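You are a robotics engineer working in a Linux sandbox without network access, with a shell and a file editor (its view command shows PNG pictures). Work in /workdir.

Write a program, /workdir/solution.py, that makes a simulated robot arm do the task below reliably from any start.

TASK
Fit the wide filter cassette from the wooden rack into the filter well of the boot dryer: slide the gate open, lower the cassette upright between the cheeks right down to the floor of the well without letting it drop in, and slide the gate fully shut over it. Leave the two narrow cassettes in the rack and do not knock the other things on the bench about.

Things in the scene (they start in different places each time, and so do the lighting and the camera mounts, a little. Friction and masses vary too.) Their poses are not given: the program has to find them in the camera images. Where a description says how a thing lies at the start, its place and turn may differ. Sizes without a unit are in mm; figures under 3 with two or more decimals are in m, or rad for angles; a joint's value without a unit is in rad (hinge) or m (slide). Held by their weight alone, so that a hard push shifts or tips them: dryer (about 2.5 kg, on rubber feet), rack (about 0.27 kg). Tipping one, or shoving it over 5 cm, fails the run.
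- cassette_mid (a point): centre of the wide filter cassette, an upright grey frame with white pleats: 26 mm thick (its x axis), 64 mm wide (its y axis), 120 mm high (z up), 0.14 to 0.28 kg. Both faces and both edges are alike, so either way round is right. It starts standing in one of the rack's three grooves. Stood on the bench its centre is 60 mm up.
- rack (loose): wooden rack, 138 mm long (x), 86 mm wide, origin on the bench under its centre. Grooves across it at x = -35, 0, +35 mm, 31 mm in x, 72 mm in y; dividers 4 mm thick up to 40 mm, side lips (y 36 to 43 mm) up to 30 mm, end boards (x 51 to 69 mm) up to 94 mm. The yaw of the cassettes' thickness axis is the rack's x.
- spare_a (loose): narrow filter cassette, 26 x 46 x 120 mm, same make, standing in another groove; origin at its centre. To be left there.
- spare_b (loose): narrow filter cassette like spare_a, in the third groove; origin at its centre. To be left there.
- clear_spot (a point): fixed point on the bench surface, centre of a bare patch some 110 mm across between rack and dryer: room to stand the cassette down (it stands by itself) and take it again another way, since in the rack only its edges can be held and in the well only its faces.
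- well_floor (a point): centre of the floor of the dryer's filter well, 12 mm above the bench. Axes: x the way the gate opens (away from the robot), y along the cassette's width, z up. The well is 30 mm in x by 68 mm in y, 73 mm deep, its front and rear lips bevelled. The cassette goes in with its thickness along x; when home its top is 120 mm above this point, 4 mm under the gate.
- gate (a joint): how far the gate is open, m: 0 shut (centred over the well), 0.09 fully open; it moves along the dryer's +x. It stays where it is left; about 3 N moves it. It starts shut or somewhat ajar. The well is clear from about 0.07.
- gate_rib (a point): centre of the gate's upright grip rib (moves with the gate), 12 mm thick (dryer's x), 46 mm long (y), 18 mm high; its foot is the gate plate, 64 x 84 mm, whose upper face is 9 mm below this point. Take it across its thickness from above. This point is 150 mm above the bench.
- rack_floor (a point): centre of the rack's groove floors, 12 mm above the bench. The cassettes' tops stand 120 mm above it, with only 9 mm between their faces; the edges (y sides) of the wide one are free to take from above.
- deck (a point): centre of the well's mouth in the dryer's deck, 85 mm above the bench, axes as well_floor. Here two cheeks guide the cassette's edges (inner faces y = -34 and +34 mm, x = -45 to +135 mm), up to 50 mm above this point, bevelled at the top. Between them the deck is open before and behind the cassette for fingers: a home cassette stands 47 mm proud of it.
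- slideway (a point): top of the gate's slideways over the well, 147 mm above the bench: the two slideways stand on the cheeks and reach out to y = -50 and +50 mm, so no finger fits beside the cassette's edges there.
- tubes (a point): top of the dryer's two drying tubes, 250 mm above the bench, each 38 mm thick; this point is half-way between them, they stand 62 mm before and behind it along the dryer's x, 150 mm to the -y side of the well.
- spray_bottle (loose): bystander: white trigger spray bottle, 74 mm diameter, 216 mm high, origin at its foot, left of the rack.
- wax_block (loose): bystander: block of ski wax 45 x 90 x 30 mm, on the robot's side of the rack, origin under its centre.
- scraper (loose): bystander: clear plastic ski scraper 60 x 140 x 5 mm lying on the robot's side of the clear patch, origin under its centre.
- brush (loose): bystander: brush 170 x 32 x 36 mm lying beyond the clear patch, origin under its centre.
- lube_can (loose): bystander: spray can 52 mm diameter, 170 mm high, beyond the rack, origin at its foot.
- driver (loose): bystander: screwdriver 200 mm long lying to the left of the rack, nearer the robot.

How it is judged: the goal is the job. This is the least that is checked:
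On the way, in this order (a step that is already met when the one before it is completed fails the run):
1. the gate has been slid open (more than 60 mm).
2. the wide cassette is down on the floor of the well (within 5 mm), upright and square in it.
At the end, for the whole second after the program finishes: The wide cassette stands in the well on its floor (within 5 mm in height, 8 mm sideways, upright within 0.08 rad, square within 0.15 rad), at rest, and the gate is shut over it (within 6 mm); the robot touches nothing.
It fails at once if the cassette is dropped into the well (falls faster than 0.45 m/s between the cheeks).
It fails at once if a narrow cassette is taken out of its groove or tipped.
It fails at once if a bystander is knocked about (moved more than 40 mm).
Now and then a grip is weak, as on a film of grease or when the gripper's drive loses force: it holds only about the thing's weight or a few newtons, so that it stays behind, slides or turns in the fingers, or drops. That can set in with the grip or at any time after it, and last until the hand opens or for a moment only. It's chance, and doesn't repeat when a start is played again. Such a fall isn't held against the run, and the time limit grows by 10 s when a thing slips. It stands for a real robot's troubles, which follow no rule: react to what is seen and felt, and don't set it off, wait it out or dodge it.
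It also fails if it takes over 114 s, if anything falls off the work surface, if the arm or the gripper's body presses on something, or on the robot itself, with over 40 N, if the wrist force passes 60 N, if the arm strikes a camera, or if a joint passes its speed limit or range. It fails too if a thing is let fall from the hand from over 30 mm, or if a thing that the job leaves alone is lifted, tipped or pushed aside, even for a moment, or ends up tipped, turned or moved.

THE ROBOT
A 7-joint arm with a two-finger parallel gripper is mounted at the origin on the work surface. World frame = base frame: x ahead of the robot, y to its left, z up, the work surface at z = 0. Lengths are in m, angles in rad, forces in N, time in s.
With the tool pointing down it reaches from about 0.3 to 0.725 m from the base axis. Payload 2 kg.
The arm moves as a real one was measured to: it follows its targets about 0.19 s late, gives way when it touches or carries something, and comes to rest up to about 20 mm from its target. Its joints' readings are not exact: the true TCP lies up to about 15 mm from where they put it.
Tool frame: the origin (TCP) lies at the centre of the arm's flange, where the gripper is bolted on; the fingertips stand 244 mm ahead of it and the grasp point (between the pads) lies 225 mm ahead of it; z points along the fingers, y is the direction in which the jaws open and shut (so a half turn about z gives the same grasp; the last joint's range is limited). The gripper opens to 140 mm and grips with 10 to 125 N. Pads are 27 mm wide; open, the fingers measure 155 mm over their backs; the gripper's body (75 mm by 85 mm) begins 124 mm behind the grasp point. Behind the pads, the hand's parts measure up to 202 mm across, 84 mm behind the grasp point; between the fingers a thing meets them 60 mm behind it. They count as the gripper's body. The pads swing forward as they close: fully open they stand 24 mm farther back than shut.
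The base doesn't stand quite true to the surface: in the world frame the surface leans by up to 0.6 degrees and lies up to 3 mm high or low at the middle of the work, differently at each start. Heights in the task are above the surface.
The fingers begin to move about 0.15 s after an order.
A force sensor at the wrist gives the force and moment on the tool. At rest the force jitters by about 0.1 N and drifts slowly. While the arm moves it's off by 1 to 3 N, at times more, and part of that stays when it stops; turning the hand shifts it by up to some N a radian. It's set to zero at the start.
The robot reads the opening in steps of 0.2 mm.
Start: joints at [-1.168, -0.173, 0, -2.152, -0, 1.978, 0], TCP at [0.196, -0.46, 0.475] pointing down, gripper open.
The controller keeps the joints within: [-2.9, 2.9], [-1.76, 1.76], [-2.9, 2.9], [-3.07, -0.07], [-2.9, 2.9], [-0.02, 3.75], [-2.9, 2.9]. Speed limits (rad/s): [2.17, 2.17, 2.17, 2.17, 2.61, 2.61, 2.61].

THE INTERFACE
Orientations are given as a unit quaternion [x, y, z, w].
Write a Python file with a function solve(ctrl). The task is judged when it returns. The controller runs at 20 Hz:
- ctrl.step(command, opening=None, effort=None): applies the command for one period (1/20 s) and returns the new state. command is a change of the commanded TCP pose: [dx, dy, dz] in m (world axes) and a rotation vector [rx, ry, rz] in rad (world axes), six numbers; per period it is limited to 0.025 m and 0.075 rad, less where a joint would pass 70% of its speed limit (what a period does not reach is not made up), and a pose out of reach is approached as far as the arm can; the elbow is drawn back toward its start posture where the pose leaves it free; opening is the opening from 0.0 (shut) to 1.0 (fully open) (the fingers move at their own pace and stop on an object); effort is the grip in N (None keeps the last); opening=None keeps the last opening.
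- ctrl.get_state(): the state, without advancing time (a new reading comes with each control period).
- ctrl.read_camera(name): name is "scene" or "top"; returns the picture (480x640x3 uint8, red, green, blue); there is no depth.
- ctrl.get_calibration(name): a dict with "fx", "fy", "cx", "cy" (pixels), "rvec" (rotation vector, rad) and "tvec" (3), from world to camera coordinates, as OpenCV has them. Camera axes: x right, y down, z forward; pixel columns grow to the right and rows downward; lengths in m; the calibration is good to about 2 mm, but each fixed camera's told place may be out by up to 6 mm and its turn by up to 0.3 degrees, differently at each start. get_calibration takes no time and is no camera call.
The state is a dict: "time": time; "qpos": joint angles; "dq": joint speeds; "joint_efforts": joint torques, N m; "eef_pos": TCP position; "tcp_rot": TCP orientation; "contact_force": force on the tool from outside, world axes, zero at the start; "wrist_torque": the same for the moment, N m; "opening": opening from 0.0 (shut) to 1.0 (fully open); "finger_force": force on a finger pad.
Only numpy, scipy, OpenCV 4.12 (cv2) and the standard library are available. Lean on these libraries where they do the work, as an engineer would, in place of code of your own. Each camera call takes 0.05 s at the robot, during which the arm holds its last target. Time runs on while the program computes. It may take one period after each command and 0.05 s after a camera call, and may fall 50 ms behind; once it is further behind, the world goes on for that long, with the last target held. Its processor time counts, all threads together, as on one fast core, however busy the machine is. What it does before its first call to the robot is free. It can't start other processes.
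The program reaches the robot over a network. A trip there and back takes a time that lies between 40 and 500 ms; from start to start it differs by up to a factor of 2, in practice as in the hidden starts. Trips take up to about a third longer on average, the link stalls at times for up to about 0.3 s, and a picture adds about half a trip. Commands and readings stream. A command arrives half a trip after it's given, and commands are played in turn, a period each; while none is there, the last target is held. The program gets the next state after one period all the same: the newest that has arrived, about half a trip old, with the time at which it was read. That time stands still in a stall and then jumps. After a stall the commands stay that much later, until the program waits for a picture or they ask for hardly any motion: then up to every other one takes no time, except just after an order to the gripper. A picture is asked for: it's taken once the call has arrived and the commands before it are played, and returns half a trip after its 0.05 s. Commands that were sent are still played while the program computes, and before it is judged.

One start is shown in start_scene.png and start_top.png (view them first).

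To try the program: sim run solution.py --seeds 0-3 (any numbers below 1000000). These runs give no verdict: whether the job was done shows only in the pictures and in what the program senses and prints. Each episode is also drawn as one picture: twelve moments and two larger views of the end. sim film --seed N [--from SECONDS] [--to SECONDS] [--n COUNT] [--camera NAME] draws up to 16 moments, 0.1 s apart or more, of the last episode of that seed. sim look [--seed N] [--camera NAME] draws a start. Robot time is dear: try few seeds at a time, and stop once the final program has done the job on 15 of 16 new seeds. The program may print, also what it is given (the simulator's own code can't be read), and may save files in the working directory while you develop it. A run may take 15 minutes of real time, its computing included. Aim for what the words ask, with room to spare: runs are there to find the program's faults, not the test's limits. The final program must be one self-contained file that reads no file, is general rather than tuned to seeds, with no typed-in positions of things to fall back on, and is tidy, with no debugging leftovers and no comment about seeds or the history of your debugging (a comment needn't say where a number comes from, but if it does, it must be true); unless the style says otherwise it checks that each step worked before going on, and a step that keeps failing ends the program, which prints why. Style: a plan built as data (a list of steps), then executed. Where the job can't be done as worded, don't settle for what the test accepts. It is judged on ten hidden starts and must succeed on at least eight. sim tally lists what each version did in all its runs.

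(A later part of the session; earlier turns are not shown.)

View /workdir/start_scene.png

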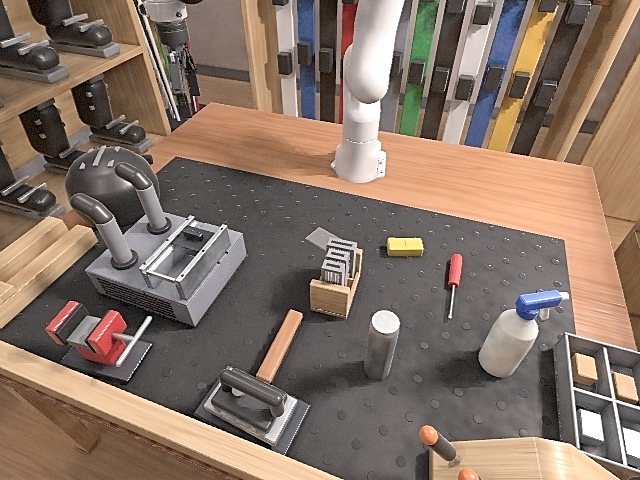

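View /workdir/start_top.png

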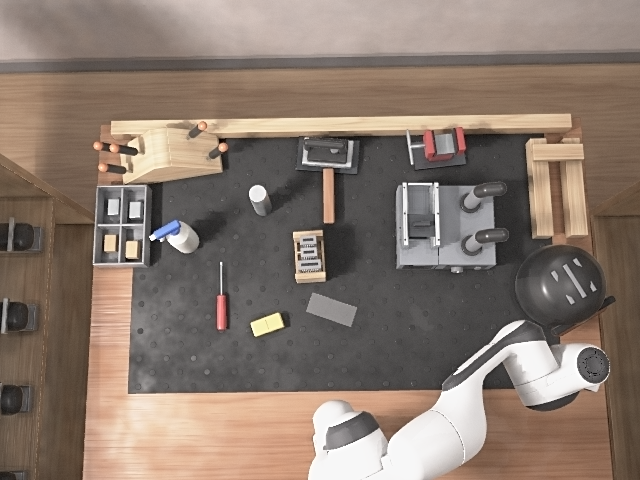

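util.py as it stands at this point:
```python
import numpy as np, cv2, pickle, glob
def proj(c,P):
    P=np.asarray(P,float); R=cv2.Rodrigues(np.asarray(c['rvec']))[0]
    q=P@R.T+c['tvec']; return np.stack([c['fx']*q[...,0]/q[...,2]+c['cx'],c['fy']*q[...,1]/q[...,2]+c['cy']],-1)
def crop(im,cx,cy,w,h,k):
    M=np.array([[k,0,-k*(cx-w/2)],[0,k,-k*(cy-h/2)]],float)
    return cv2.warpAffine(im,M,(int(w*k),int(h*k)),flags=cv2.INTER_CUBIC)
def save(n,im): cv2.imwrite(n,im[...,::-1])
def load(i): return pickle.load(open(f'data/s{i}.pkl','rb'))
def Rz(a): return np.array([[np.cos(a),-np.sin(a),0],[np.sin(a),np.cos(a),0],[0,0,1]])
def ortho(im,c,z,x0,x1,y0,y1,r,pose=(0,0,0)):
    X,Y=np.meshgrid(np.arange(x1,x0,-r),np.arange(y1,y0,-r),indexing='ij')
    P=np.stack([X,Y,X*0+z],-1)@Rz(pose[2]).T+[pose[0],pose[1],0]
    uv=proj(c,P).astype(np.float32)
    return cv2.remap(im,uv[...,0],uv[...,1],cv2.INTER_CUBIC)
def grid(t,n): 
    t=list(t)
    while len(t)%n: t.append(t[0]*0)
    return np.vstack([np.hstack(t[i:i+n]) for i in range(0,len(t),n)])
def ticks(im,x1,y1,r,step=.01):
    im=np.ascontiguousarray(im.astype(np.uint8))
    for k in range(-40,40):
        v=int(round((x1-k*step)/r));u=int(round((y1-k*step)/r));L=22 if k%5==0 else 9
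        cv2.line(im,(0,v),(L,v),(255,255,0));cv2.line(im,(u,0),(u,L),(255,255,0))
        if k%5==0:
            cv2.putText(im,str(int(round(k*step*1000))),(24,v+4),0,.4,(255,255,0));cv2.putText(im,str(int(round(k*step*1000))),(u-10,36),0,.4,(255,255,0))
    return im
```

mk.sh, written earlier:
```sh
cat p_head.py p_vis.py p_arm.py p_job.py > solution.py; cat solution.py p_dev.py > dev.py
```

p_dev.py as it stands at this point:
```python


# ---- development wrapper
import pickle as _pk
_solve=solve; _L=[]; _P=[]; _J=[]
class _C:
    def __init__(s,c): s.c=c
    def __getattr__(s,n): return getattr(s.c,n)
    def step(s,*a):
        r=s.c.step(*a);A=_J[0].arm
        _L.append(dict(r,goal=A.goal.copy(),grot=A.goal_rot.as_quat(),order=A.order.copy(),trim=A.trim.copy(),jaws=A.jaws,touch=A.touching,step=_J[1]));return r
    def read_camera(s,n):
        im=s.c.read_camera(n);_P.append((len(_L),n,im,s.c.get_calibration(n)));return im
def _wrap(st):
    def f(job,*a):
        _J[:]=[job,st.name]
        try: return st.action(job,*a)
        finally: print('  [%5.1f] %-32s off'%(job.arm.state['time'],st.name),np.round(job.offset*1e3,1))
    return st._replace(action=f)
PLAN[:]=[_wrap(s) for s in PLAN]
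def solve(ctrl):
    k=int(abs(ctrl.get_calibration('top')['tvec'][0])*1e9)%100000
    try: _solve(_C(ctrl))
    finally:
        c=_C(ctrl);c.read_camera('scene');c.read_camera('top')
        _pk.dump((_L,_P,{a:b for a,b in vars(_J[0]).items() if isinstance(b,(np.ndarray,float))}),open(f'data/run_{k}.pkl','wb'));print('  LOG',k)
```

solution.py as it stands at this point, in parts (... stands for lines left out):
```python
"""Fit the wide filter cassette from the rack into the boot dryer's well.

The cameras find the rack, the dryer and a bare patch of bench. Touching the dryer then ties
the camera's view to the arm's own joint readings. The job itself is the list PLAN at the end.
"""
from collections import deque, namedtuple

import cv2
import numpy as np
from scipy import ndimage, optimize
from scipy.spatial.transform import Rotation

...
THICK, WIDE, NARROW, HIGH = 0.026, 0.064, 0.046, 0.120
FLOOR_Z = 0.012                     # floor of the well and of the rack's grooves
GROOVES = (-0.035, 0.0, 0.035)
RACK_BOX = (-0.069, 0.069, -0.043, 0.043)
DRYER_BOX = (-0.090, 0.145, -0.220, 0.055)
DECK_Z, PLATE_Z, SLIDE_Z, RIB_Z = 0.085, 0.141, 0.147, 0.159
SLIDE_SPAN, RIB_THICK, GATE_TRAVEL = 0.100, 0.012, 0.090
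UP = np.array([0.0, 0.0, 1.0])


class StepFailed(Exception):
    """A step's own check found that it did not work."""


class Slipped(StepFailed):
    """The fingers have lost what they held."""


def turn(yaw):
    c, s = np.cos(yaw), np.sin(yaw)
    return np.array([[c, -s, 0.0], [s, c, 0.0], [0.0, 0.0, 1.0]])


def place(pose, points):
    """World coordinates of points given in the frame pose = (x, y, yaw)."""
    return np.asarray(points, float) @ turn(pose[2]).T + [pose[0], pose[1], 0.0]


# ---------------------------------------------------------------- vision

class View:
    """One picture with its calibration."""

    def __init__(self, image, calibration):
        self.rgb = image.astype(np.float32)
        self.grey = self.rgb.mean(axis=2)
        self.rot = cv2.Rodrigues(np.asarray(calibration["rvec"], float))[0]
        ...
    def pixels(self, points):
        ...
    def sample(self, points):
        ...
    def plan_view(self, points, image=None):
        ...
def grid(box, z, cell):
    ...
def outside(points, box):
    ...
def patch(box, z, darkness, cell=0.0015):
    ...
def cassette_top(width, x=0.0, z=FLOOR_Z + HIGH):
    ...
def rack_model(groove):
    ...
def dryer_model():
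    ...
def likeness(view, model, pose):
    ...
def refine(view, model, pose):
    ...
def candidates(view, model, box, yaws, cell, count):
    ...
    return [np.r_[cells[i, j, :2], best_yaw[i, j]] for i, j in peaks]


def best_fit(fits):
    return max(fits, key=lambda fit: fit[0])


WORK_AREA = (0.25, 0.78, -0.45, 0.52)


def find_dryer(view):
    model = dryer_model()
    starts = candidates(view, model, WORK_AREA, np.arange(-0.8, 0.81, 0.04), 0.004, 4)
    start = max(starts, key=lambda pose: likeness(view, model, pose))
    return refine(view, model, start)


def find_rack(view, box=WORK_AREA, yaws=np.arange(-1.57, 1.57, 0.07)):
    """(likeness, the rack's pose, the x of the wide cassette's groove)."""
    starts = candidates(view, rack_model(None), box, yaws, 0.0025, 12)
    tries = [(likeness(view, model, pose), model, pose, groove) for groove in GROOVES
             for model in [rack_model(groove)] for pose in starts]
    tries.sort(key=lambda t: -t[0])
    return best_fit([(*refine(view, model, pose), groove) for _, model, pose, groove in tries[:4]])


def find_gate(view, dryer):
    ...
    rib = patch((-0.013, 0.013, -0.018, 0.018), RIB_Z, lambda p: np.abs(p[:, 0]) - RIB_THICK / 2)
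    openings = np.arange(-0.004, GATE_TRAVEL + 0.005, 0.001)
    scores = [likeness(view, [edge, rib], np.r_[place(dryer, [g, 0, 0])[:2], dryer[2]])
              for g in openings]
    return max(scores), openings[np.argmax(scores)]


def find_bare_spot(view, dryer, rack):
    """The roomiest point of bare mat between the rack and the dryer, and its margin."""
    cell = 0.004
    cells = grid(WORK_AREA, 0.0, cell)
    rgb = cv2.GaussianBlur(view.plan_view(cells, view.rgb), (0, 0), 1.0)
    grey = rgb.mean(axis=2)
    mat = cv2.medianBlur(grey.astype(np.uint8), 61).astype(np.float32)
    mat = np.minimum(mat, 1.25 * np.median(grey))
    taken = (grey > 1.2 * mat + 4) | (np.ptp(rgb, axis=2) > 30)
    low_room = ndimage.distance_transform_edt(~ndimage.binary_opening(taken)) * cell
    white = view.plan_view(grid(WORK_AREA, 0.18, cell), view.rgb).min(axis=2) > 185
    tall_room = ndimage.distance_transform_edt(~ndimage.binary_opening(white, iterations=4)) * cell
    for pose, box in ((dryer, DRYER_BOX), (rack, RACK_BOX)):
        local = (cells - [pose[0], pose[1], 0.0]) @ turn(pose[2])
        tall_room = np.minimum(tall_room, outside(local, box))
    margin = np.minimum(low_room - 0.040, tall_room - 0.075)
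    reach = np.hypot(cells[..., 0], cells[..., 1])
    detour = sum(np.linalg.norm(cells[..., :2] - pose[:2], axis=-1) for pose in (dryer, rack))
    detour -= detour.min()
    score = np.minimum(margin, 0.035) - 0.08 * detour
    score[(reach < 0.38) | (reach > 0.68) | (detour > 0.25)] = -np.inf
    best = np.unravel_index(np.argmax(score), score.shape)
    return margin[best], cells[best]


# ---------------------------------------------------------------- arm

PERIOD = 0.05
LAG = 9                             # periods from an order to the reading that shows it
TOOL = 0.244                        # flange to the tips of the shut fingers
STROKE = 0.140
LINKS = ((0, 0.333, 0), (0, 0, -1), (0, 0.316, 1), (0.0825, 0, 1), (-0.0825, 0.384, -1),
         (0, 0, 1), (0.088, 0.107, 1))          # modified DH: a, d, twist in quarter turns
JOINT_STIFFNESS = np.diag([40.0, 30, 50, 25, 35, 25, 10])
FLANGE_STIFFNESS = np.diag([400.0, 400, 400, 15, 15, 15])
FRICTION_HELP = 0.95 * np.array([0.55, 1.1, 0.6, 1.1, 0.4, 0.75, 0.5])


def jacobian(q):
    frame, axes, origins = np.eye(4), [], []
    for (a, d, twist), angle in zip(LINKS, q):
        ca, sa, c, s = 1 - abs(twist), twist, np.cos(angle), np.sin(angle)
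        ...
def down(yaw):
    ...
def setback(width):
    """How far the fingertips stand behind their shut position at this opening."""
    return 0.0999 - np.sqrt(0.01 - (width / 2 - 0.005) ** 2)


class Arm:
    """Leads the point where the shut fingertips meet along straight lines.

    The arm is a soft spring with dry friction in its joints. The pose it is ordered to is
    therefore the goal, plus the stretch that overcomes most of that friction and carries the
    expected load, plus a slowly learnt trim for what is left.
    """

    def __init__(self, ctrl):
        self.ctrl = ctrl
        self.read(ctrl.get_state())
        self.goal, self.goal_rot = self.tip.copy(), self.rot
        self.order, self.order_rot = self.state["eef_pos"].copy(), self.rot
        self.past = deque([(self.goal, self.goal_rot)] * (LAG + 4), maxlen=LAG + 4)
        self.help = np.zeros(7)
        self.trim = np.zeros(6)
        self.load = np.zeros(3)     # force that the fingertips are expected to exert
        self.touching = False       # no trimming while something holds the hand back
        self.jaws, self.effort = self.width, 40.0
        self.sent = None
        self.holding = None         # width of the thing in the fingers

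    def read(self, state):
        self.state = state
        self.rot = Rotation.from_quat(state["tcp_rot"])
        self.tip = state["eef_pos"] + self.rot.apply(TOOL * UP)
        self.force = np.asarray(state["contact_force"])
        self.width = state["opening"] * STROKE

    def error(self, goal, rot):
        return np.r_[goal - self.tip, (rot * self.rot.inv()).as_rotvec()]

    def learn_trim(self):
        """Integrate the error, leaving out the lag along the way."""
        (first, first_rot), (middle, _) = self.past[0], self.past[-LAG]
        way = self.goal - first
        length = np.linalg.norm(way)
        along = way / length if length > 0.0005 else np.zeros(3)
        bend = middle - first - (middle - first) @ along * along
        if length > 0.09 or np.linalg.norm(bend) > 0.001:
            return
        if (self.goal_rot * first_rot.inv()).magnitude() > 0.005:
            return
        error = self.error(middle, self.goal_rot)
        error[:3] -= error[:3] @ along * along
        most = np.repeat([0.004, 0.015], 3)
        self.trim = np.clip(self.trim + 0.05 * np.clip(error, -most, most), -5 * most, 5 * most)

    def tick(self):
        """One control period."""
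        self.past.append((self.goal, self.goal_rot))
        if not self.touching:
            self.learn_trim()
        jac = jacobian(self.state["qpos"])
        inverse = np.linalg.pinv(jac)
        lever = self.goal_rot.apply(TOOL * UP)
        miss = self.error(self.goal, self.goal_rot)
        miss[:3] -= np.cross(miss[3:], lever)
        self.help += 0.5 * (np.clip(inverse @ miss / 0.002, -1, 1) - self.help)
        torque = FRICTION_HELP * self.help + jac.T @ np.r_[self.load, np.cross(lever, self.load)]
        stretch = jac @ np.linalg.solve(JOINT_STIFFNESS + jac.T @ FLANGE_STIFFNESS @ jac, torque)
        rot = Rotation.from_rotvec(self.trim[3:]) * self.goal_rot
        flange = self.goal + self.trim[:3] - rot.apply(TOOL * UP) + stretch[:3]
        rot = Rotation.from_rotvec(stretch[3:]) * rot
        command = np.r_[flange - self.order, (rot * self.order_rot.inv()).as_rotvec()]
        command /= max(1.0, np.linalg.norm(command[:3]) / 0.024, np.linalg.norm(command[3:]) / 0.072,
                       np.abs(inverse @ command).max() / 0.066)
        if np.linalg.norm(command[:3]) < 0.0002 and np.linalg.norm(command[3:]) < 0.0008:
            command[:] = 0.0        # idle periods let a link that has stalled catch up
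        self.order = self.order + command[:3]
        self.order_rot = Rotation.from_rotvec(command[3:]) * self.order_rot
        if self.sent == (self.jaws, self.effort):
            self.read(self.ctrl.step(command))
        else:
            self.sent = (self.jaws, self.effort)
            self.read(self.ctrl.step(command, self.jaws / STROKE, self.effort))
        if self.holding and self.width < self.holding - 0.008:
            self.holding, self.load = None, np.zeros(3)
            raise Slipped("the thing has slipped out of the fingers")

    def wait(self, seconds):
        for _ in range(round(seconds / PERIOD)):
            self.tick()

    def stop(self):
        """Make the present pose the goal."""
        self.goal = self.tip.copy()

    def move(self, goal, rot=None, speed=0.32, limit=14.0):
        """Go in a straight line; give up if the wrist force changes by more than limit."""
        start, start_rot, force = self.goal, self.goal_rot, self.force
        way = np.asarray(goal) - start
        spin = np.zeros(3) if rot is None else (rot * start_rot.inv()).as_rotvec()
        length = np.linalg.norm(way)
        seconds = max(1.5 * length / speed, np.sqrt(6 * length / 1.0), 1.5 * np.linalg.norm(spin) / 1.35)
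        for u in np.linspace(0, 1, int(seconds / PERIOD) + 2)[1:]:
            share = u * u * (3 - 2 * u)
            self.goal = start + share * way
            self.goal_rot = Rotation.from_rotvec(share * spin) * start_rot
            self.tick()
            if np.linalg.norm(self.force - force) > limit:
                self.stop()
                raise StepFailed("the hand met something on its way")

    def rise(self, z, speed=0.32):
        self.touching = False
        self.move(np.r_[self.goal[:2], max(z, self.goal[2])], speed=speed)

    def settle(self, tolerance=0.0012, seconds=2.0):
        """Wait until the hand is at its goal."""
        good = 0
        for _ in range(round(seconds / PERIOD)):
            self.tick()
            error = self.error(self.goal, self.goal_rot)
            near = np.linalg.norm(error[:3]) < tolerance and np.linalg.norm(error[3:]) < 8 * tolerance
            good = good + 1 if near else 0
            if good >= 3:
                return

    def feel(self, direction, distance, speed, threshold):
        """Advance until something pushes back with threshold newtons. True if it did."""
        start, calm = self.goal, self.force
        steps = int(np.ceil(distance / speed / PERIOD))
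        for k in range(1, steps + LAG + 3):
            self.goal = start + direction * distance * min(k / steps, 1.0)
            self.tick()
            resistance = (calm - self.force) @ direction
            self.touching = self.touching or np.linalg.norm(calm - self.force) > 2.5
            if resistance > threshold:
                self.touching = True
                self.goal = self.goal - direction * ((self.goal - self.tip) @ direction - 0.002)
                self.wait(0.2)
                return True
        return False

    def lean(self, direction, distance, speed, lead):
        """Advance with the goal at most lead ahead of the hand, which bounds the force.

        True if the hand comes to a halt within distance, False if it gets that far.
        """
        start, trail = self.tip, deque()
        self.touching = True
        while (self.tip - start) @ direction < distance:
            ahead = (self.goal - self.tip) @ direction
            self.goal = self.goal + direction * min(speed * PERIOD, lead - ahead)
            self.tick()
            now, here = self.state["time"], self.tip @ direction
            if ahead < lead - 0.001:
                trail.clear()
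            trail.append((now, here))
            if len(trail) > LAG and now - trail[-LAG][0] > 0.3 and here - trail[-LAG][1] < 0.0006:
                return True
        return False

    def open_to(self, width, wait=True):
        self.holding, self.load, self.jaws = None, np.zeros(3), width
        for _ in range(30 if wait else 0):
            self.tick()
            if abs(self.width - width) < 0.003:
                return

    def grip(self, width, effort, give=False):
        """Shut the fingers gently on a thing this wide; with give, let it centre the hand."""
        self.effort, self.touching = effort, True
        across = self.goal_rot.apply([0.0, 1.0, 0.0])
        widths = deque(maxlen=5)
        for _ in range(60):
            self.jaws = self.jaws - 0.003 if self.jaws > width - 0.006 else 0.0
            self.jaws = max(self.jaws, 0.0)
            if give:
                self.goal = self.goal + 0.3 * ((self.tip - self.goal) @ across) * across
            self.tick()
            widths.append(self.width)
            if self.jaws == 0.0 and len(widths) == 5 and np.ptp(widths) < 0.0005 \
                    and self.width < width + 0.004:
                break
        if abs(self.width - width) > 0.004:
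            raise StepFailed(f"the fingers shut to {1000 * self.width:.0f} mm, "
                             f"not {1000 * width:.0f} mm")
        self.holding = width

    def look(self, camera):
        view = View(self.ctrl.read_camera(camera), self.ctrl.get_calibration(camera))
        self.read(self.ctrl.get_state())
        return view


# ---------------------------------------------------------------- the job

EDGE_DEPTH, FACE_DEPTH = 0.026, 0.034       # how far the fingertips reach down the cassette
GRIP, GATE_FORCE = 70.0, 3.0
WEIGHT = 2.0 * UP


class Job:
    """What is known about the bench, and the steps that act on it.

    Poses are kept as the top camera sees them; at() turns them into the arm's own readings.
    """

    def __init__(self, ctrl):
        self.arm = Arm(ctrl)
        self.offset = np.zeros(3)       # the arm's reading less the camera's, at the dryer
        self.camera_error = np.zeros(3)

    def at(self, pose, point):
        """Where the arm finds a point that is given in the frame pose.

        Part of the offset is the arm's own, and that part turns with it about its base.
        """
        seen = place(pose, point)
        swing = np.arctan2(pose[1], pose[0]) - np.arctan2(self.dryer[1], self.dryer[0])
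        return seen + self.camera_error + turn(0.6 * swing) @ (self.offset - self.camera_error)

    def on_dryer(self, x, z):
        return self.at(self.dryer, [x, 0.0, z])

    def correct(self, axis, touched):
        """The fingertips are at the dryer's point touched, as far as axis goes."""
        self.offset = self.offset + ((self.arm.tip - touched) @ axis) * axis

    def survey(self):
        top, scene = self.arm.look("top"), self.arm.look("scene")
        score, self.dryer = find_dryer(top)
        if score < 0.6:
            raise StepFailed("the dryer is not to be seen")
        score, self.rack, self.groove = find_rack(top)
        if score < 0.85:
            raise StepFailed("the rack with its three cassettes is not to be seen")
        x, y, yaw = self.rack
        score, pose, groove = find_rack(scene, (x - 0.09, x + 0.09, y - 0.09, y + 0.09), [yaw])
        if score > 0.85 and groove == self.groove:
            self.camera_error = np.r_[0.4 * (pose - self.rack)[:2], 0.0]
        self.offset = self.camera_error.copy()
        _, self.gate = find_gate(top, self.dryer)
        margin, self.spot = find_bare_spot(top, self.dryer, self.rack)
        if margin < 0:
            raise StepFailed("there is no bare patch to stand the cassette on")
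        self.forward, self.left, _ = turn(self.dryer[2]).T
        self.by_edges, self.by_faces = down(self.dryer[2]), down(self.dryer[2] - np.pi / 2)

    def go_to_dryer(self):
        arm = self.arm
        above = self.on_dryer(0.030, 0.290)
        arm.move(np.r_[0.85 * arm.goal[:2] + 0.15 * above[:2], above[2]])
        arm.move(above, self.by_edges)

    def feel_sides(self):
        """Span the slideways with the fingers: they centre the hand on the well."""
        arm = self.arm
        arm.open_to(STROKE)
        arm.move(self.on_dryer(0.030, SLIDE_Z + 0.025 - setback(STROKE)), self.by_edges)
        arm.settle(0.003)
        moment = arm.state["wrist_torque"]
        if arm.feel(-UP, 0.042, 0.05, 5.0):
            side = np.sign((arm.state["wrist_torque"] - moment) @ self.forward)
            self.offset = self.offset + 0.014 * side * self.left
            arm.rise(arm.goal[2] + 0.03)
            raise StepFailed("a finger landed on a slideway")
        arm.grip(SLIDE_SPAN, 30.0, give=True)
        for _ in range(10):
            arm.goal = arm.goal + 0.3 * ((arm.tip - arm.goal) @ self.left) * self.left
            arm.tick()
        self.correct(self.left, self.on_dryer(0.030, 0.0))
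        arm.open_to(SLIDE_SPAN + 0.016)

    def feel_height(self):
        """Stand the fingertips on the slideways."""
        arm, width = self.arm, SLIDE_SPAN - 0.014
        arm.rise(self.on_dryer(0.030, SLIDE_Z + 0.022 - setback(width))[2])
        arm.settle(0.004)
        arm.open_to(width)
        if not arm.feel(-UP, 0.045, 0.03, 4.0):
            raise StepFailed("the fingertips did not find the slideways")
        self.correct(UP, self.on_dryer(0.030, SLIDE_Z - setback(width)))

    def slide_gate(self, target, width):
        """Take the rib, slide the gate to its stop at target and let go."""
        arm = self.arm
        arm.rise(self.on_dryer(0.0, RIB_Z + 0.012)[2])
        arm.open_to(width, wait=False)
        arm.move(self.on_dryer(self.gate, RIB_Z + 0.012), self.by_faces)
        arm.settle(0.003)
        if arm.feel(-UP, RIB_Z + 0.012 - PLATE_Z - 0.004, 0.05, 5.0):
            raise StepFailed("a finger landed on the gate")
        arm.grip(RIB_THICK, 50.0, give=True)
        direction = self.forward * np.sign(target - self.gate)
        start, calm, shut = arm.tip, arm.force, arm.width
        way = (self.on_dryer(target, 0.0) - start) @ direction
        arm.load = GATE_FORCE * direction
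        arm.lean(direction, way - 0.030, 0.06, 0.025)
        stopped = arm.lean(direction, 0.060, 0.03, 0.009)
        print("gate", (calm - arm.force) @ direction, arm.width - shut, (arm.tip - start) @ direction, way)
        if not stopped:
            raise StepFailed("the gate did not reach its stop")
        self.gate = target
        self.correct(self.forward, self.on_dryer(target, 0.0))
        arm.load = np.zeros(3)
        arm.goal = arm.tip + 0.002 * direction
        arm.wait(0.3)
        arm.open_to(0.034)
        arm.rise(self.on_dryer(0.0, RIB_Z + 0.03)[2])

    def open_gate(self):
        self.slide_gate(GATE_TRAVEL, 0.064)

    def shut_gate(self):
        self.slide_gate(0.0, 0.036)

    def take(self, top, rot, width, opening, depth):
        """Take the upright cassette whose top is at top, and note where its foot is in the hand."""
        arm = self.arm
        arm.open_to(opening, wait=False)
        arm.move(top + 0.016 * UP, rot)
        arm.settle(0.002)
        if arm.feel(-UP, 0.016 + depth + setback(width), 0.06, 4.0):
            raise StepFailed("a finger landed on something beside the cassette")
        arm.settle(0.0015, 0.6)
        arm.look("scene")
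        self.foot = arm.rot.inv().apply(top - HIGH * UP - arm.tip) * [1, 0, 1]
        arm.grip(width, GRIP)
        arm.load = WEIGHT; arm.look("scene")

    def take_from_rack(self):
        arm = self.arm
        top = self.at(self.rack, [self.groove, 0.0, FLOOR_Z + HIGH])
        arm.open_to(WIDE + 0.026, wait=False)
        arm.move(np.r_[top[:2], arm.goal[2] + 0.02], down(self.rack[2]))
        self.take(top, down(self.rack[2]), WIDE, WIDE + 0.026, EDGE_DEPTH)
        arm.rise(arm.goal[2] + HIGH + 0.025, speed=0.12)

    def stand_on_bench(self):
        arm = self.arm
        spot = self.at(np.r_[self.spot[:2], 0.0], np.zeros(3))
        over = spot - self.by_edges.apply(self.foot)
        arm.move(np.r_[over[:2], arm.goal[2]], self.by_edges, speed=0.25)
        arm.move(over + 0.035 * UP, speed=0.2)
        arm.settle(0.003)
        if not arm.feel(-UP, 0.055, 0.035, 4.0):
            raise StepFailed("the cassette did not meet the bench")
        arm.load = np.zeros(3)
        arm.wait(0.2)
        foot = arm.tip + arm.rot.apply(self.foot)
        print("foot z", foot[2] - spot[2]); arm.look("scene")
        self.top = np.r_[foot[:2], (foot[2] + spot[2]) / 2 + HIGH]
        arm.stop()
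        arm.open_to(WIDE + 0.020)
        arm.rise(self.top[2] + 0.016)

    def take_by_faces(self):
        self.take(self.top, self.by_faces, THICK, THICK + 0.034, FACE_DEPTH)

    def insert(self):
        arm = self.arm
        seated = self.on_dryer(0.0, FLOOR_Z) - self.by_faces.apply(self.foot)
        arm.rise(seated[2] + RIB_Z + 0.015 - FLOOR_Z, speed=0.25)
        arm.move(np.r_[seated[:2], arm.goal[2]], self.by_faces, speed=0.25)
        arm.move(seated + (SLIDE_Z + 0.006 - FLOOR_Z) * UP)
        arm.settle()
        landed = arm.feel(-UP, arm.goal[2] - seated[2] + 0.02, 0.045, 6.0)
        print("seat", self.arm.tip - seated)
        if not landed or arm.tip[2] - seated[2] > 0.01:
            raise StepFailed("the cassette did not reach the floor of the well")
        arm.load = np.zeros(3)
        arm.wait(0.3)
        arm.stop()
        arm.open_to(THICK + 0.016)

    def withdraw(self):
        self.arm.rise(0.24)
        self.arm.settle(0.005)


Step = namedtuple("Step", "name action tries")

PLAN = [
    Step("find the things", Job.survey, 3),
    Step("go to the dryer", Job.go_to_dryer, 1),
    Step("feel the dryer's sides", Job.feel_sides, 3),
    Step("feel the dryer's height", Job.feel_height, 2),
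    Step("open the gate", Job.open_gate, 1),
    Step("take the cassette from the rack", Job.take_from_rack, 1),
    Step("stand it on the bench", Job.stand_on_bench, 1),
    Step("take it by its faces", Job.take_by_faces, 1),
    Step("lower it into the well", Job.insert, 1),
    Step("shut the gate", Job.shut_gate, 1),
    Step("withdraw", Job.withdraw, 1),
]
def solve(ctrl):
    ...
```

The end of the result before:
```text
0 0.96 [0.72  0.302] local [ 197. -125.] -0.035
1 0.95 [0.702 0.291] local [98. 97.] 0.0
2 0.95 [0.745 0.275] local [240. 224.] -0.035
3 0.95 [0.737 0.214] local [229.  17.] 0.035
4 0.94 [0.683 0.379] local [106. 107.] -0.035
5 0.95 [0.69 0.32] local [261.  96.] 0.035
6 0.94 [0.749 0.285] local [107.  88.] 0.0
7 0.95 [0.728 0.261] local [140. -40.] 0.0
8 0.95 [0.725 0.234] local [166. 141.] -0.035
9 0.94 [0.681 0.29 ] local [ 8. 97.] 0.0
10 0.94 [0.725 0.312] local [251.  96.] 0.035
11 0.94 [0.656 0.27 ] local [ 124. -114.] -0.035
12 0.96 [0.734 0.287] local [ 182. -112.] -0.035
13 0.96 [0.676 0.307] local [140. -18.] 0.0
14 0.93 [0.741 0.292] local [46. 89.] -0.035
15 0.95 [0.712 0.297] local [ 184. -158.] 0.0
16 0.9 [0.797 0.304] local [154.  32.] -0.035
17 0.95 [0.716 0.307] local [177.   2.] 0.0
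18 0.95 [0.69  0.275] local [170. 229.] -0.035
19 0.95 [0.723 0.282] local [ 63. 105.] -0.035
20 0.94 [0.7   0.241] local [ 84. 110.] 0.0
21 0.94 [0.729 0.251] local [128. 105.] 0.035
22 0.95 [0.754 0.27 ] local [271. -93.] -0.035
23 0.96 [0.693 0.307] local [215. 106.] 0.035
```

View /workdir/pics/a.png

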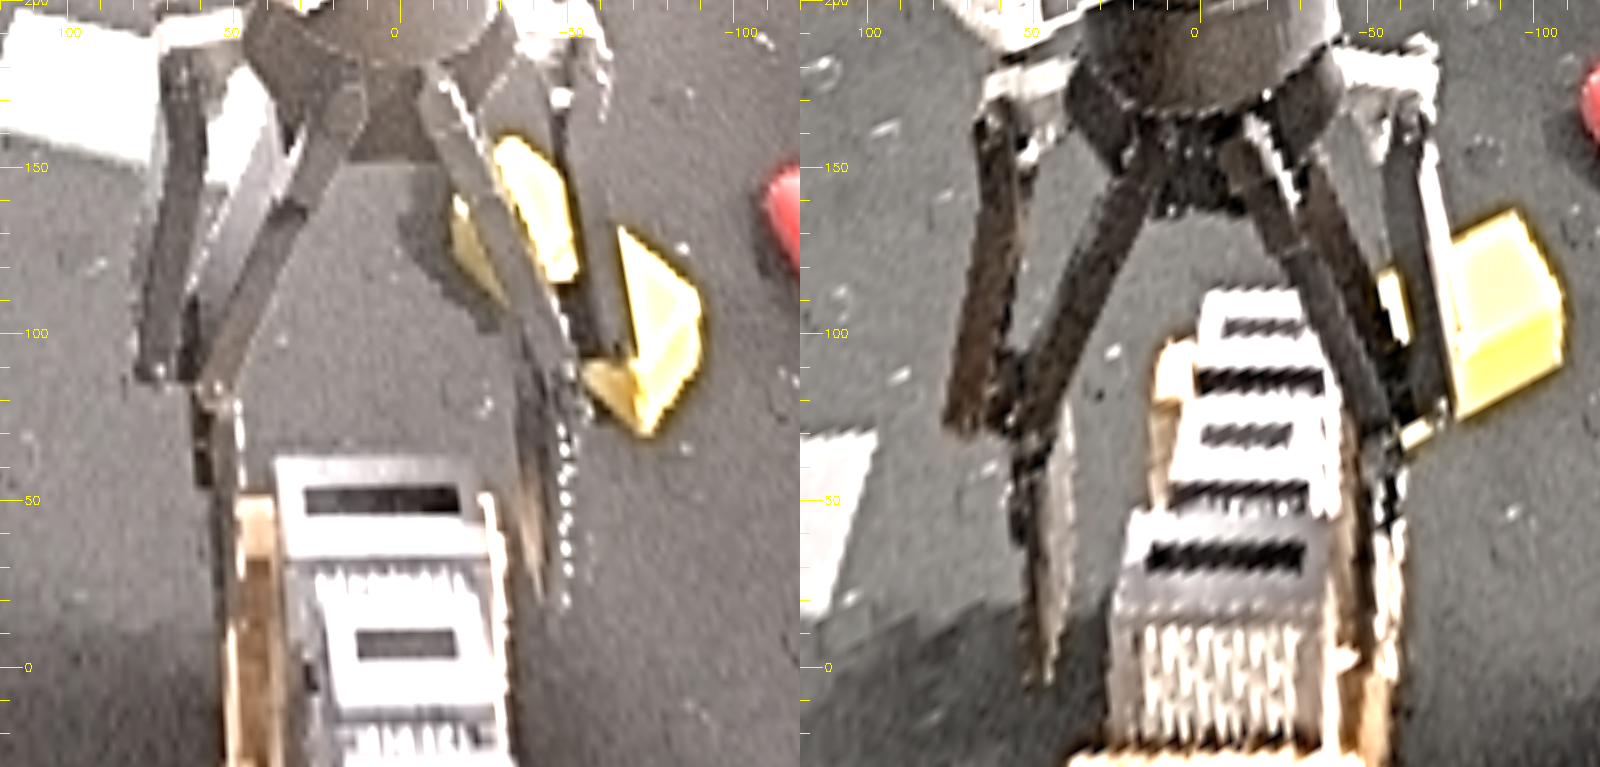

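```bash
cd /workdir; python3 - <<'E'
s=open('p_head.py').read()
s=s.replace('''class Slipped(StepFailed):
    """The fingers have lost what they held."""
''','''class WeakGrip(StepFailed):
    """The fingers still have the thing, but hardly press on it."""
''')
s=s.replace("UP = np.array","CAN_RADIUS, CAN_HIGH = 0.026, 0.170\nUP = np.array")
s=s.replace("from collections import deque","from collections import Counter, deque")
s+='''def local(pose, points):
    """The inverse of place."""
    return (np.asarray(points, float) - [pose[0], pose[1], 0.0]) @ turn(pose[2])


'''
open('p_head.py','w').write(s)

s=open('p_vis.py').read()
s=s.replace('''WORK_AREA = (0.25, 0.78, -0.45, 0.52)


''','''def around(point, radius):
    return point[0] - radius, point[0] + radius, point[1] - radius, point[1] + radius


def search(view, model, box, yaws, cell, count):
    """(likeness, pose) of the model's best fit within box."""
    starts = candidates(view, model, box, yaws, cell, count)
    starts.sort(key=lambda pose: -likeness(view, model, pose))
    return best_fit([refine(view, model, pose) for pose in starts[:2]])


''')
s=s.replace('''class View:''','''WORK_AREA = (0.25, 0.82, -0.45, 0.52)
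HALF_TURN = np.arange(-np.pi / 2, np.pi / 2, 0.07)


class View:''')
a=s.index("def find_dryer");b=s.index("def find_rack")
s=s[:a]+'''def find_dryer(view):
    return search(view, dryer_model(), WORK_AREA, np.arange(-0.8, 0.81, 0.04), 0.004, 4)


def find_can(view):
    """The spray can, by its light round lid."""
    lid = patch(around((0, 0), CAN_RADIUS + 0.008), CAN_HIGH,
                lambda p: np.hypot(p[:, 0], p[:, 1]) - CAN_RADIUS, 0.002)
    return search(view, [lid], WORK_AREA, [0.0], 0.003, 30)


'''+s[b:]
s=s.replace("yaws=np.arange(-1.57, 1.57, 0.07)","yaws=HALF_TURN")
a=s.index("    white = ");b=s.index("    margin = np.min")
s=s[:a]+'''    tall_room = np.min([outside(local(pose, cells), box) for pose, box in tall], axis=0)
'''+s[b:]
s=s.replace('''def find_bare_spot(view, dryer, rack):
    """The roomiest point of bare mat between the rack and the dryer, and its margin."""''','''def find_bare_spot(view, ends, tall):
    """(margin, point): the roomiest bare mat on the way between two poses.

    The cassette must clear everything, the hand the tall things, given as (pose, box).
    """''').replace("for pose in (dryer, rack))","for pose in ends)")
open('p_vis.py','w').write(s)

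s=open('p_arm.py').read()
s=s.replace("0.95 * np.array","0.85 * np.array").replace("miss / 0.002","miss / 0.0025")
s=s.replace('''        if self.holding and self.width < self.holding - 0.008:
            self.holding, self.load = None, np.zeros(3)
            raise Slipped("the thing has slipped out of the fingers")
''','''        if self.holding and not self.spans(self.holding):
            self.holding, self.load = None, np.zeros(3)
            raise StepFailed("the fingers have lost their hold")

    def spans(self, width):
        return -0.008 < self.width - width < 0.003

    def check_grip(self):
        if self.state["finger_force"] < 0.3 * self.effort:
            raise WeakGrip("the grip is weak")
''')
s=s.replace('''    def move(self, goal, rot=None, speed=0.32, limit=14.0):
        """Go in a straight line; give up if the wrist force changes by more than limit."""''','''    def move(self, goal, rot=None, speed=0.32, watch=None):
        """Go in a straight line, calling watch each period; stop if something is in the way."""''')
s=s.replace('''            if np.linalg.norm(self.force - force) > limit:
''','''            if watch:
                watch()
            if np.linalg.norm(self.force - force) > 14.0:
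''')
s=s.replace('''    def rise(self, z, speed=0.32):''','''    def rise(self, z, speed=0.32, watch=None):''').replace("speed=speed)\n\n    def settle","speed=speed, watch=watch)\n\n    def settle")
a=s.index("    def lean(");b=s.index("    def open_to(")
s=s[:a]+'''    def push_to_stop(self, direction, way, drag):
        """Slide a held thing, which takes drag newtons, to a stop about way ahead.

        The goal leads the hand by a few millimetres only, which bounds the force however late
        the readings come. True if the hand came to a halt against something.
        """
        start, calm = self.tip, self.force
        self.touching, self.load = True, drag * direction - 1.5 * UP
        trail, sliding = deque(maxlen=4), []
        for _ in range(round(7.0 / PERIOD)):
            gone = (self.tip - start) @ direction
            if gone > way + 0.03:
                break
            lead = 0.009 + np.clip(0.5 * (way - gone - 0.025), 0.0, 0.014)
            ahead = (self.goal - self.tip) @ direction
            self.goal = self.goal + direction * min(0.003, lead - ahead)
            self.goal[2] += 0.2 * (self.tip[2] - self.goal[2])
            self.tick()
            resistance = (calm - self.force) @ direction
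            if not trail or self.state["time"] > trail[-1][0]:
                trail.append((self.state["time"], self.tip @ direction))
            if trail[-1][1] - trail[0][1] > 0.0004:
                sliding.append(resistance)
            elif len(sliding) > LAG and resistance > np.median(sliding[-2 * LAG:]) + 2.0:
                return True
            elif ahead > lead - 0.001 and resistance < drag + 2.0:
                self.load = self.load + 0.08 * direction
        return False

'''+s[b:]
a=s.index("        widths = deque(maxlen=5)");b=s.index("    def look(")
s=s[:a]+'''        still = 0
        for _ in range(60):
            self.jaws = self.jaws - 0.003 if self.jaws > width - 0.006 else 0.0
            if give:
                self.goal = self.goal + 0.3 * ((self.tip - self.goal) @ across) * across
            before = self.width
            self.tick()
            shut = self.jaws == 0.0 and self.width < width + 0.003
            still = still + 1 if shut and abs(self.width - before) < 0.0003 else 0
            if still >= (12 if give and width > WIDE else 4):
                break
        if not self.spans(width):
            raise StepFailed(f"the fingers shut to {1000 * self.width:.0f} mm, "
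                             f"not {1000 * width:.0f} mm")
        self.holding = width

'''+s[b:]
s=s.replace('''    def grip(self, width, effort, give=False):
        """Shut the fingers gently on a thing this wide; with give, let it centre the hand."""''','''    def grip(self, width, effort, give=False, dwell=0.2):
        """Shut the fingers gently on a thing this wide; with give, let it centre the hand."""''').replace("if still >= (12 if give and width > WIDE else 4):","if still >= round(dwell / PERIOD):")
s=s.replace("TOOL = 0.244 ","SENSOR = 0.351                      # the point that moments refer to, behind the fingertips\nTOOL = 0.244 ")
s=s.replace('''        self.width = state["opening"]''','''        self.moment = state["wrist_torque"] - np.cross(self.rot.apply(SENSOR * UP), self.force)
        self.width = state["opening"]''')
open('p_arm.py','w').write(s)
E
cat > p_job.py <<'E'
# ---------------------------------------------------------------- the job

EDGE_DEPTH, FACE_DEPTH = 0.030, 0.037       # how far the fingertips reach down the cassette
SHALLOW_DEPTH = 0.020                       # keeps the hand's knuckles above the spray can
GRIP, GATE_DRAG, WEIGHT = 60.0, 2.5, 2.0
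TRAVEL_Z = 0.300                            # fingertips clear of everything on the bench
CARRY_Z = SLIDE_Z + 0.030                   # the cassette's foot clear of the rack and the gate
SPAN_X = 0.030                              # where to span the slideways: between the tubes


class Job:
    """What is known about the bench, and the steps that act on it.

    Poses are kept as the top camera sees them; at() turns them into the arm's own readings.
    """

    def __init__(self, ctrl):
        self.arm = Arm(ctrl)
        self.home, self.home_rot = np.r_[self.arm.tip[:2], TRAVEL_Z], self.arm.rot
        self.offset = np.zeros(3)       # the arm's reading less the camera's, at the dryer
        self.camera_error = np.zeros(3)

    # ---- frames

    def at(self, pose, point):
        """Where the arm finds a point that is given in the frame pose.

        Part of the offset is the arm's own, and that part turns with it about its base.
        """
        swing = np.arctan2(pose[1], pose[0]) - np.arctan2(self.dryer[1], self.dryer[0])
        own = turn(0.6 * swing) @ (self.offset - self.camera_error)
        return place(pose, point) + self.camera_error + own

    def on_dryer(self, x, z):
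        return self.at(self.dryer, [x, 0.0, z])

    def correct(self, axis, touched):
        """The fingertips are at the dryer's point touched, as far as axis goes."""
        self.offset = self.offset + ((self.arm.tip - touched) @ axis) * axis

    # ---- looking

    def see_dryer(self, view):
        score, self.dryer = find_dryer(view)
        if score < 0.6:
            raise StepFailed("the dryer is not to be seen")
        _, self.gate = find_gate(view, self.dryer)
        self.forward, self.left, _ = turn(self.dryer[2]).T
        self.by_edges, self.by_faces = down(self.dryer[2]), down(self.dryer[2] - np.pi / 2)

    def survey(self):
        top, scene = self.arm.look("top"), self.arm.look("scene")
        self.see_dryer(top)
        score, self.rack, groove = find_rack(top)
        if score < 0.85:
            raise StepFailed("the rack with its three cassettes is not to be seen")
        self.cassette = np.r_[place(self.rack, [groove, 0, 0])[:2], self.rack[2]]
        self.cassette_z = FLOOR_Z
        score, pose, second = find_rack(scene, around(self.rack, 0.09), [self.rack[2]])
        if score > 0.85 and second == groove:
            self.camera_error = np.r_[0.4 * (pose - self.rack)[:2], 0.0]
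        self.offset = self.camera_error.copy()
        score, can = find_can(top)
        self.cans = [can] if score > 0.75 else []
        tall = [(self.dryer, DRYER_BOX), (self.rack, RACK_BOX)]
        tall += [(can, around((0, 0), CAN_RADIUS)) for can in self.cans]
        margin, self.spot = find_bare_spot(top, (self.dryer, self.rack), tall)
        if margin < 0:
            raise StepFailed("there is no bare patch to stand the cassette on")

    def look_again(self):
        """Let go, take the arm out of the top camera's sight and look."""
        arm = self.arm
        arm.stop()
        if arm.jaws == 0.0:
            arm.open_to(arm.width + 0.016)
        arm.rise(TRAVEL_Z)
        arm.move(self.home, self.home_rot)
        arm.wait(0.3)
        view = arm.look("top")
        self.see_dryer(view)
        return view

    def fly_to(self, point, rot):
        """Bring the empty hand to a point, coming from above."""
        arm = self.arm
        if np.linalg.norm((point - arm.goal)[:2]) > 0.12:
            arm.rise(SLIDE_Z + 0.06)
            arm.move(np.r_[point[:2], max(arm.goal[2], CAN_HIGH + 0.06)], rot)
        arm.move(point, rot)

    # ---- the dryer

    def feel_sides(self):
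        """Span the slideways with the fingers: they centre the hand on the well."""
        arm = self.arm
        arm.open_to(STROKE)
        above = self.on_dryer(SPAN_X, SLIDE_Z + 0.025 - setback(STROKE))
        if arm.goal[2] > above[2] + 0.05:
            arm.move(np.r_[0.85 * arm.goal[:2] + 0.15 * above[:2], TRAVEL_Z])
        arm.rise(above[2])
        self.fly_to(above, self.by_edges)
        arm.settle(0.003)
        moment = arm.moment
        if arm.feel(-UP, 0.042, 0.05, 5.0):
            self.offset = self.offset + 0.014 * np.sign((arm.moment - moment) @ self.forward) * self.left
            raise StepFailed("a finger landed on a slideway")
        arm.grip(SLIDE_SPAN, 30.0, give=True, dwell=0.6)
        arm.check_grip()
        self.correct(self.left, self.on_dryer(SPAN_X, 0.0))
        arm.open_to(SLIDE_SPAN + 0.016)

    def feel_height(self):
        """Stand the fingertips on the slideways."""
        arm, width = self.arm, SLIDE_SPAN - 0.014
        arm.open_to(SLIDE_SPAN + 0.016)
        arm.rise(self.on_dryer(SPAN_X, SLIDE_Z + 0.025 - setback(width))[2])
        arm.settle(0.004)
        arm.open_to(width)
        if not arm.feel(-UP, 0.048, 0.03, 4.0):
            raise StepFailed("the fingertips did not find the slideways")
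        self.correct(UP, self.on_dryer(SPAN_X, SLIDE_Z - setback(width)))

    def slide_gate(self, target, opening):
        """Take the rib, slide the gate to its stop at target and let go."""
        arm, above = self.arm, self.on_dryer(self.gate, RIB_Z + 0.012)
        arm.rise(above[2])
        arm.open_to(opening, wait=False)
        self.fly_to(above, self.by_faces)
        arm.settle(0.003)
        if arm.feel(-UP, RIB_Z + 0.012 - PLATE_Z - 0.005, 0.05, 5.0):
            raise StepFailed("a finger landed on the gate")
        arm.grip(RIB_THICK, 40.0, give=True)
        direction = self.forward if target else -self.forward
        stop = self.on_dryer(target, 0.0)
        if not arm.push_to_stop(direction, (stop - arm.tip) @ direction, GATE_DRAG):
            raise StepFailed("the gate met no stop")
        short = (stop - arm.tip) @ direction
        arm.load, arm.goal = np.zeros(3), arm.tip + 0.002 * direction
        arm.wait(0.3)
        if short > (0.028 if target else 0.005):
            raise StepFailed(f"the gate stopped {1000 * short:.0f} mm short")
        self.gate = target
        self.correct(self.forward, stop)
        arm.open_to(0.034)
        arm.rise(above[2] + 0.01)

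    def open_gate(self):
        """The stop also tells where the well lies along the slideways."""
        self.slide_gate(GATE_TRAVEL, 0.068 if self.gate < 0.05 else 0.046)

    def shut_gate(self):
        self.slide_gate(0.0, 0.036)

    def check_gate_shut(self):
        self.look_again()
        if self.gate > 0.004:
            raise StepFailed(f"the gate is still {1000 * self.gate:.0f} mm open")

    # ---- the cassette

    def take(self, top, rot, width, opening, depth):
        """Take the upright cassette whose top is at top, and note where its foot is in the hand."""
        arm = self.arm
        arm.open_to(opening, wait=False)
        self.fly_to(top + 0.016 * UP, rot)
        arm.settle(0.002)
        if arm.feel(-UP, 0.016 + depth + setback(width), 0.06, 4.0):
            raise StepFailed("a finger landed on something beside the cassette")
        arm.settle(0.0015, 0.6)
        arm.grip(width, GRIP)
        arm.check_grip()
        self.foot = arm.rot.inv().apply(top - HIGH * UP - arm.tip) * [1, 0, 1]
        arm.load = WEIGHT * UP

    def lift(self, z, speed):
        """Raise the cassette's foot to z; if the grip fails on the way, put it back."""
        arm, low = self.arm, self.arm.goal[2]
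        try:
            arm.rise(z - arm.goal_rot.apply(self.foot)[2], speed, watch=arm.check_grip)
        except WeakGrip:
            arm.goal = np.r_[arm.goal[:2], arm.tip[2]]
            arm.move(np.r_[arm.goal[:2], min(arm.goal[2], low + 0.04)], speed=speed)
            arm.feel(-UP, arm.goal[2] - low + 0.004, 0.05, 3.0)
            raise

    def take_by_edges(self):
        knuckles = (-0.020, 0.020, -0.075, 0.075)
        tight = any(outside(local(self.cassette, np.r_[can[:2], 0.0]), knuckles) < CAN_RADIUS + 0.015
                    for can in self.cans)
        top = self.at(self.cassette, (self.cassette_z + HIGH) * UP)
        self.take(top, down(self.cassette[2]), WIDE, WIDE + 0.026,
                  SHALLOW_DEPTH if tight else EDGE_DEPTH)
        at_spot = np.linalg.norm(self.cassette[:2] - self.spot[:2]) < 0.04
        self.lift(self.at(self.cassette, (0.035 if at_spot else CARRY_Z - 0.01) * UP)[2], 0.14)

    def stand_on_bench(self):
        arm = self.arm
        spot = self.at(self.spot, np.zeros(3))
        over = spot - self.by_edges.apply(self.foot)
        arm.move(np.r_[over[:2], arm.goal[2]], self.by_edges, speed=0.25)
        arm.move(over + 0.035 * UP, speed=0.25)
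        arm.settle(0.003, 0.7)
        if not arm.feel(-UP, 0.055, 0.035, 4.0):
            raise StepFailed("the cassette did not meet the bench")
        arm.load = np.zeros(3)
        arm.wait(0.2)
        foot = arm.tip + arm.rot.apply(self.foot)
        self.top = np.r_[foot[:2], spot[2] + np.clip((foot[2] - spot[2]) / 2, -0.003, 0.002) + HIGH]
        arm.stop()
        arm.open_to(WIDE + 0.020)
        arm.rise(self.top[2] + 0.016)

    def take_by_faces(self):
        self.take(self.top, self.by_faces, THICK, THICK + 0.034, FACE_DEPTH)
        self.lift(self.on_dryer(0.0, CARRY_Z)[2], 0.25)

    def insert(self):
        """Lower the cassette to the floor; where it catches on the way, try again beside."""
        arm = self.arm
        seated = self.on_dryer(0.0, FLOOR_Z) - self.by_faces.apply(self.foot)
        arm.move(np.r_[seated[:2], arm.goal[2]], self.by_faces, speed=0.25)
        arm.move(seated + (SLIDE_Z + 0.008 - FLOOR_Z) * UP)
        arm.settle(0.0015, 1.5)
        for shift in (0.0, 0.005, -0.005, 0.010, -0.010, None):
            if not arm.feel(-UP, arm.goal[2] - seated[2] + 0.012, 0.05, 6.0):
                break
            high = arm.tip[2] - seated[2]
            if high < FACE_DEPTH + 0.005:
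                break
            if shift is None:
                raise StepFailed("the cassette does not go into the well")
            across = self.left if high > SLIDE_Z - FLOOR_Z - 0.020 else self.forward
            aim = (seated if shift else arm.tip) + shift * across
            arm.rise(arm.tip[2] + 0.008)
            arm.move(np.r_[aim[:2], arm.goal[2]])
            arm.settle(0.002, 0.8)
        arm.load = np.zeros(3)
        if arm.tip[2] - seated[2] > 0.004:
            arm.feel(-UP, arm.goal[2] - seated[2] + 0.02, 0.03, 10.0)
        arm.wait(0.2)
        arm.stop()
        arm.open_to(THICK + 0.016)

    def check_seated(self):
        """Feel for the cassette's top with the shut fingers."""
        arm, top = self.arm, self.on_dryer(0.0, FLOOR_Z + HIGH)
        arm.rise(top[2] + 0.020)
        self.fly_to(top + 0.020 * UP, self.by_faces)
        arm.settle(0.004, 1.0)
        arm.open_to(0.002)
        if not arm.feel(-UP, 0.030, 0.035, 3.5):
            raise StepFailed("there is no cassette in the well")
        print("top", arm.tip[2] - top[2])
        if arm.tip[2] - top[2] > 0.004:
            raise StepFailed("the cassette stands too high")

    # ---- recovery: each returns the step to go on with, or None for the same one again

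    def find_cassette(self):
        """Put the cassette down if it is still held, and see where it is."""
        arm = self.arm
        if arm.holding and arm.tip[2] + arm.rot.apply(self.foot)[2] > self.on_dryer(0.0, 0.030)[2] \
                and arm.state["finger_force"] > 0.3 * arm.effort:
            arm.stop()
            arm.rise(self.on_dryer(0.0, CARRY_Z)[2] - arm.goal_rot.apply(self.foot)[2], 0.14)
            self.stand_on_bench()
        view = self.look_again()
        score, rack, groove = find_rack(view, around(self.rack, 0.09), [self.rack[2]])
        pose = np.r_[place(rack, [groove, 0, 0])[:2], rack[2]]
        score, pose = refine(view, [cassette_top(WIDE)], pose)
        if score > 0.88:
            self.rack, self.cassette, self.cassette_z = rack, pose, FLOOR_Z
            return Job.take_by_edges
        score, pose = refine(view, [cassette_top(WIDE)], self.dryer)
        if score > 0.8 and np.linalg.norm((pose - self.dryer)[:2]) < 0.006:
            return Job.check_seated
        score, pose = search(view, [cassette_top(WIDE, z=HIGH)], WORK_AREA, HALF_TURN, 0.0025, 40)
        if score > 0.88:
            self.cassette, self.cassette_z = pose, 0.0
            return Job.take_by_edges
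        raise StepFailed("the cassette is not standing anywhere")

    def find_gate_again(self):
        self.look_again()


Step = namedtuple("Step", "name action tries recovery", defaults=(None,))

PLAN = [
    Step("find the things", Job.survey, 3),
    Step("feel the dryer's sides", Job.feel_sides, 3),
    Step("feel the dryer's height", Job.feel_height, 2),
    Step("open the gate", Job.open_gate, 3, Job.find_gate_again),
    Step("take the cassette by its edges", Job.take_by_edges, 3, Job.find_cassette),
    Step("stand it on the bench", Job.stand_on_bench, 3, Job.find_cassette),
    Step("take it by its faces", Job.take_by_faces, 3, Job.find_cassette),
    Step("lower it into the well", Job.insert, 2, Job.find_cassette),
    Step("feel that it is home", Job.check_seated, 2, Job.find_cassette),
    Step("shut the gate", Job.shut_gate, 3, Job.find_gate_again),
    Step("see that the gate is shut", Job.check_gate_shut, 3, lambda job: Job.shut_gate),
]


def solve(ctrl):
    job, failures, index = Job(ctrl), Counter(), 0
    actions = [step.action for step in PLAN]
    while index < len(PLAN):
        step = PLAN[index]
        try:
            step.action(job)
            index += 1
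            continue
        except StepFailed as why:
            print(f"Could not {step.name}: {why}.")
        failures[step.name] += 1
        if failures[step.name] >= step.tries:
            print("Giving up: that step keeps failing.")
            return
        try:
            resume = step.recovery(job) if step.recovery else None
        except StepFailed as why:
            print(f"Giving up: {why}.")
            return
        index = actions.index(resume or step.action)
    print("Done: the cassette is home and the gate is shut.")
E
python3 - <<'E'
s=open('/workdir/p_dev.py').read()
s=s.replace("PLAN[:]=[_wrap(s) for s in PLAN]","""for _i,_s in enumerate(PLAN):
    PLAN[_i]=_wrap(_s);setattr(Job,_s.action.__name__,PLAN[_i].action)""").replace("np.round(job.offset*1e3,1))","np.round(job.offset*1e3,1),'gate %.3f'%job.gate)")
open('/workdir/p_dev.py','w').write(s)
E
sh mk.sh; cat > t6.py <<'E'
exec(open('solution.py').read())
import util as U,time
for i in range(24):
    d=U.load(i);top=View(d['top'],d['top_cal'])
    t=time.process_time();a=find_can(top);b=search(top, [cassette_top(WIDE, z=HIGH)], WORK_AREA, HALF_TURN, 0.0025, 40);print(i,round(a[0],2),a[1].round(3),round(b[0],2),b[1].round(3),round(find_dryer(top)[0],2),round(time.process_time()-t,2))
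E
python3 t6.py
```

```text
0 0.96 [ 0.72   0.302 -0.005] 0.98 [0.458 0.315 0.455] 0.86 0.48
1 0.95 [0.702 0.291 0.069] 0.98 [0.611 0.192 0.04 ] 0.86 0.36
2 0.95 [ 0.745  0.275 -0.076] 0.98 [ 0.441  0.094 -0.152] 0.84 0.39
3 0.95 [ 0.737  0.214 -0.019] 0.97 [ 0.545  0.219 -0.111] 0.87 0.36
4 0.94 [ 0.683  0.379 -0.042] 0.97 [0.588 0.232 0.346] 0.85 0.39
5 0.95 [0.69  0.319 0.018] 0.97 [ 0.446  0.316 -0.383] 0.82 0.34
6 0.94 [ 0.749  0.285 -0.003] 0.98 [ 0.622  0.239 -0.343] 0.87 0.34
7 0.95 [ 0.728  0.261 -0.017] 0.97 [0.586 0.27  0.228] 0.87 0.33
8 0.95 [ 0.725  0.234 -0.03 ] 0.98 [ 0.486  0.183 -0.402] 0.85 0.33
9 0.94 [0.681 0.29  0.036] 0.98 [ 0.616  0.222 -0.696] 0.86 0.35
10 0.94 [ 0.725  0.312 -0.253] 0.97 [ 0.492  0.287 -0.298] 0.88 0.37
11 0.94 [0.656 0.27  0.021] 0.97 [0.463 0.29  0.527] 0.85 0.35
12 0.96 [ 0.734  0.287 -0.045] 0.98 [0.495 0.254 0.617] 0.84 0.34
13 0.96 [0.676 0.307 0.071] 0.98 [0.545 0.263 0.459] 0.86 0.36
14 0.93 [0.741 0.292 0.005] 0.98 [ 0.629  0.263 -0.576] 0.87 0.38
15 0.95 [ 0.713  0.297 -0.018] 0.97 [0.485 0.379 0.37 ] 0.84 0.35
16 0.9 [ 0.797  0.304 -0.046] 0.97 [0.611 0.273 0.002] 0.85 0.4
17 0.95 [ 0.715  0.307 -0.009] 0.98 [0.551 0.247 0.341] 0.87 0.37
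18 0.95 [0.69  0.275 0.028] 0.98 [ 0.408  0.157 -0.442] 0.83 0.33
19 0.95 [ 0.723  0.282 -0.02 ] 0.97 [ 0.615  0.191 -0.12 ] 0.87 0.38
20 0.94 [ 0.7    0.241 -0.014] 0.97 [ 0.614  0.135 -0.046] 0.85 0.33
21 0.94 [0.729 0.251 0.052] 0.98 [0.667 0.127 0.24 ] 0.9 0.34
22 0.95 [0.754 0.27  0.014] 0.97 [0.445 0.198 0.524] 0.87 0.33
23 0.96 [0.693 0.307 0.002] 0.97 [0.521 0.193 0.043] 0.9 0.33
```

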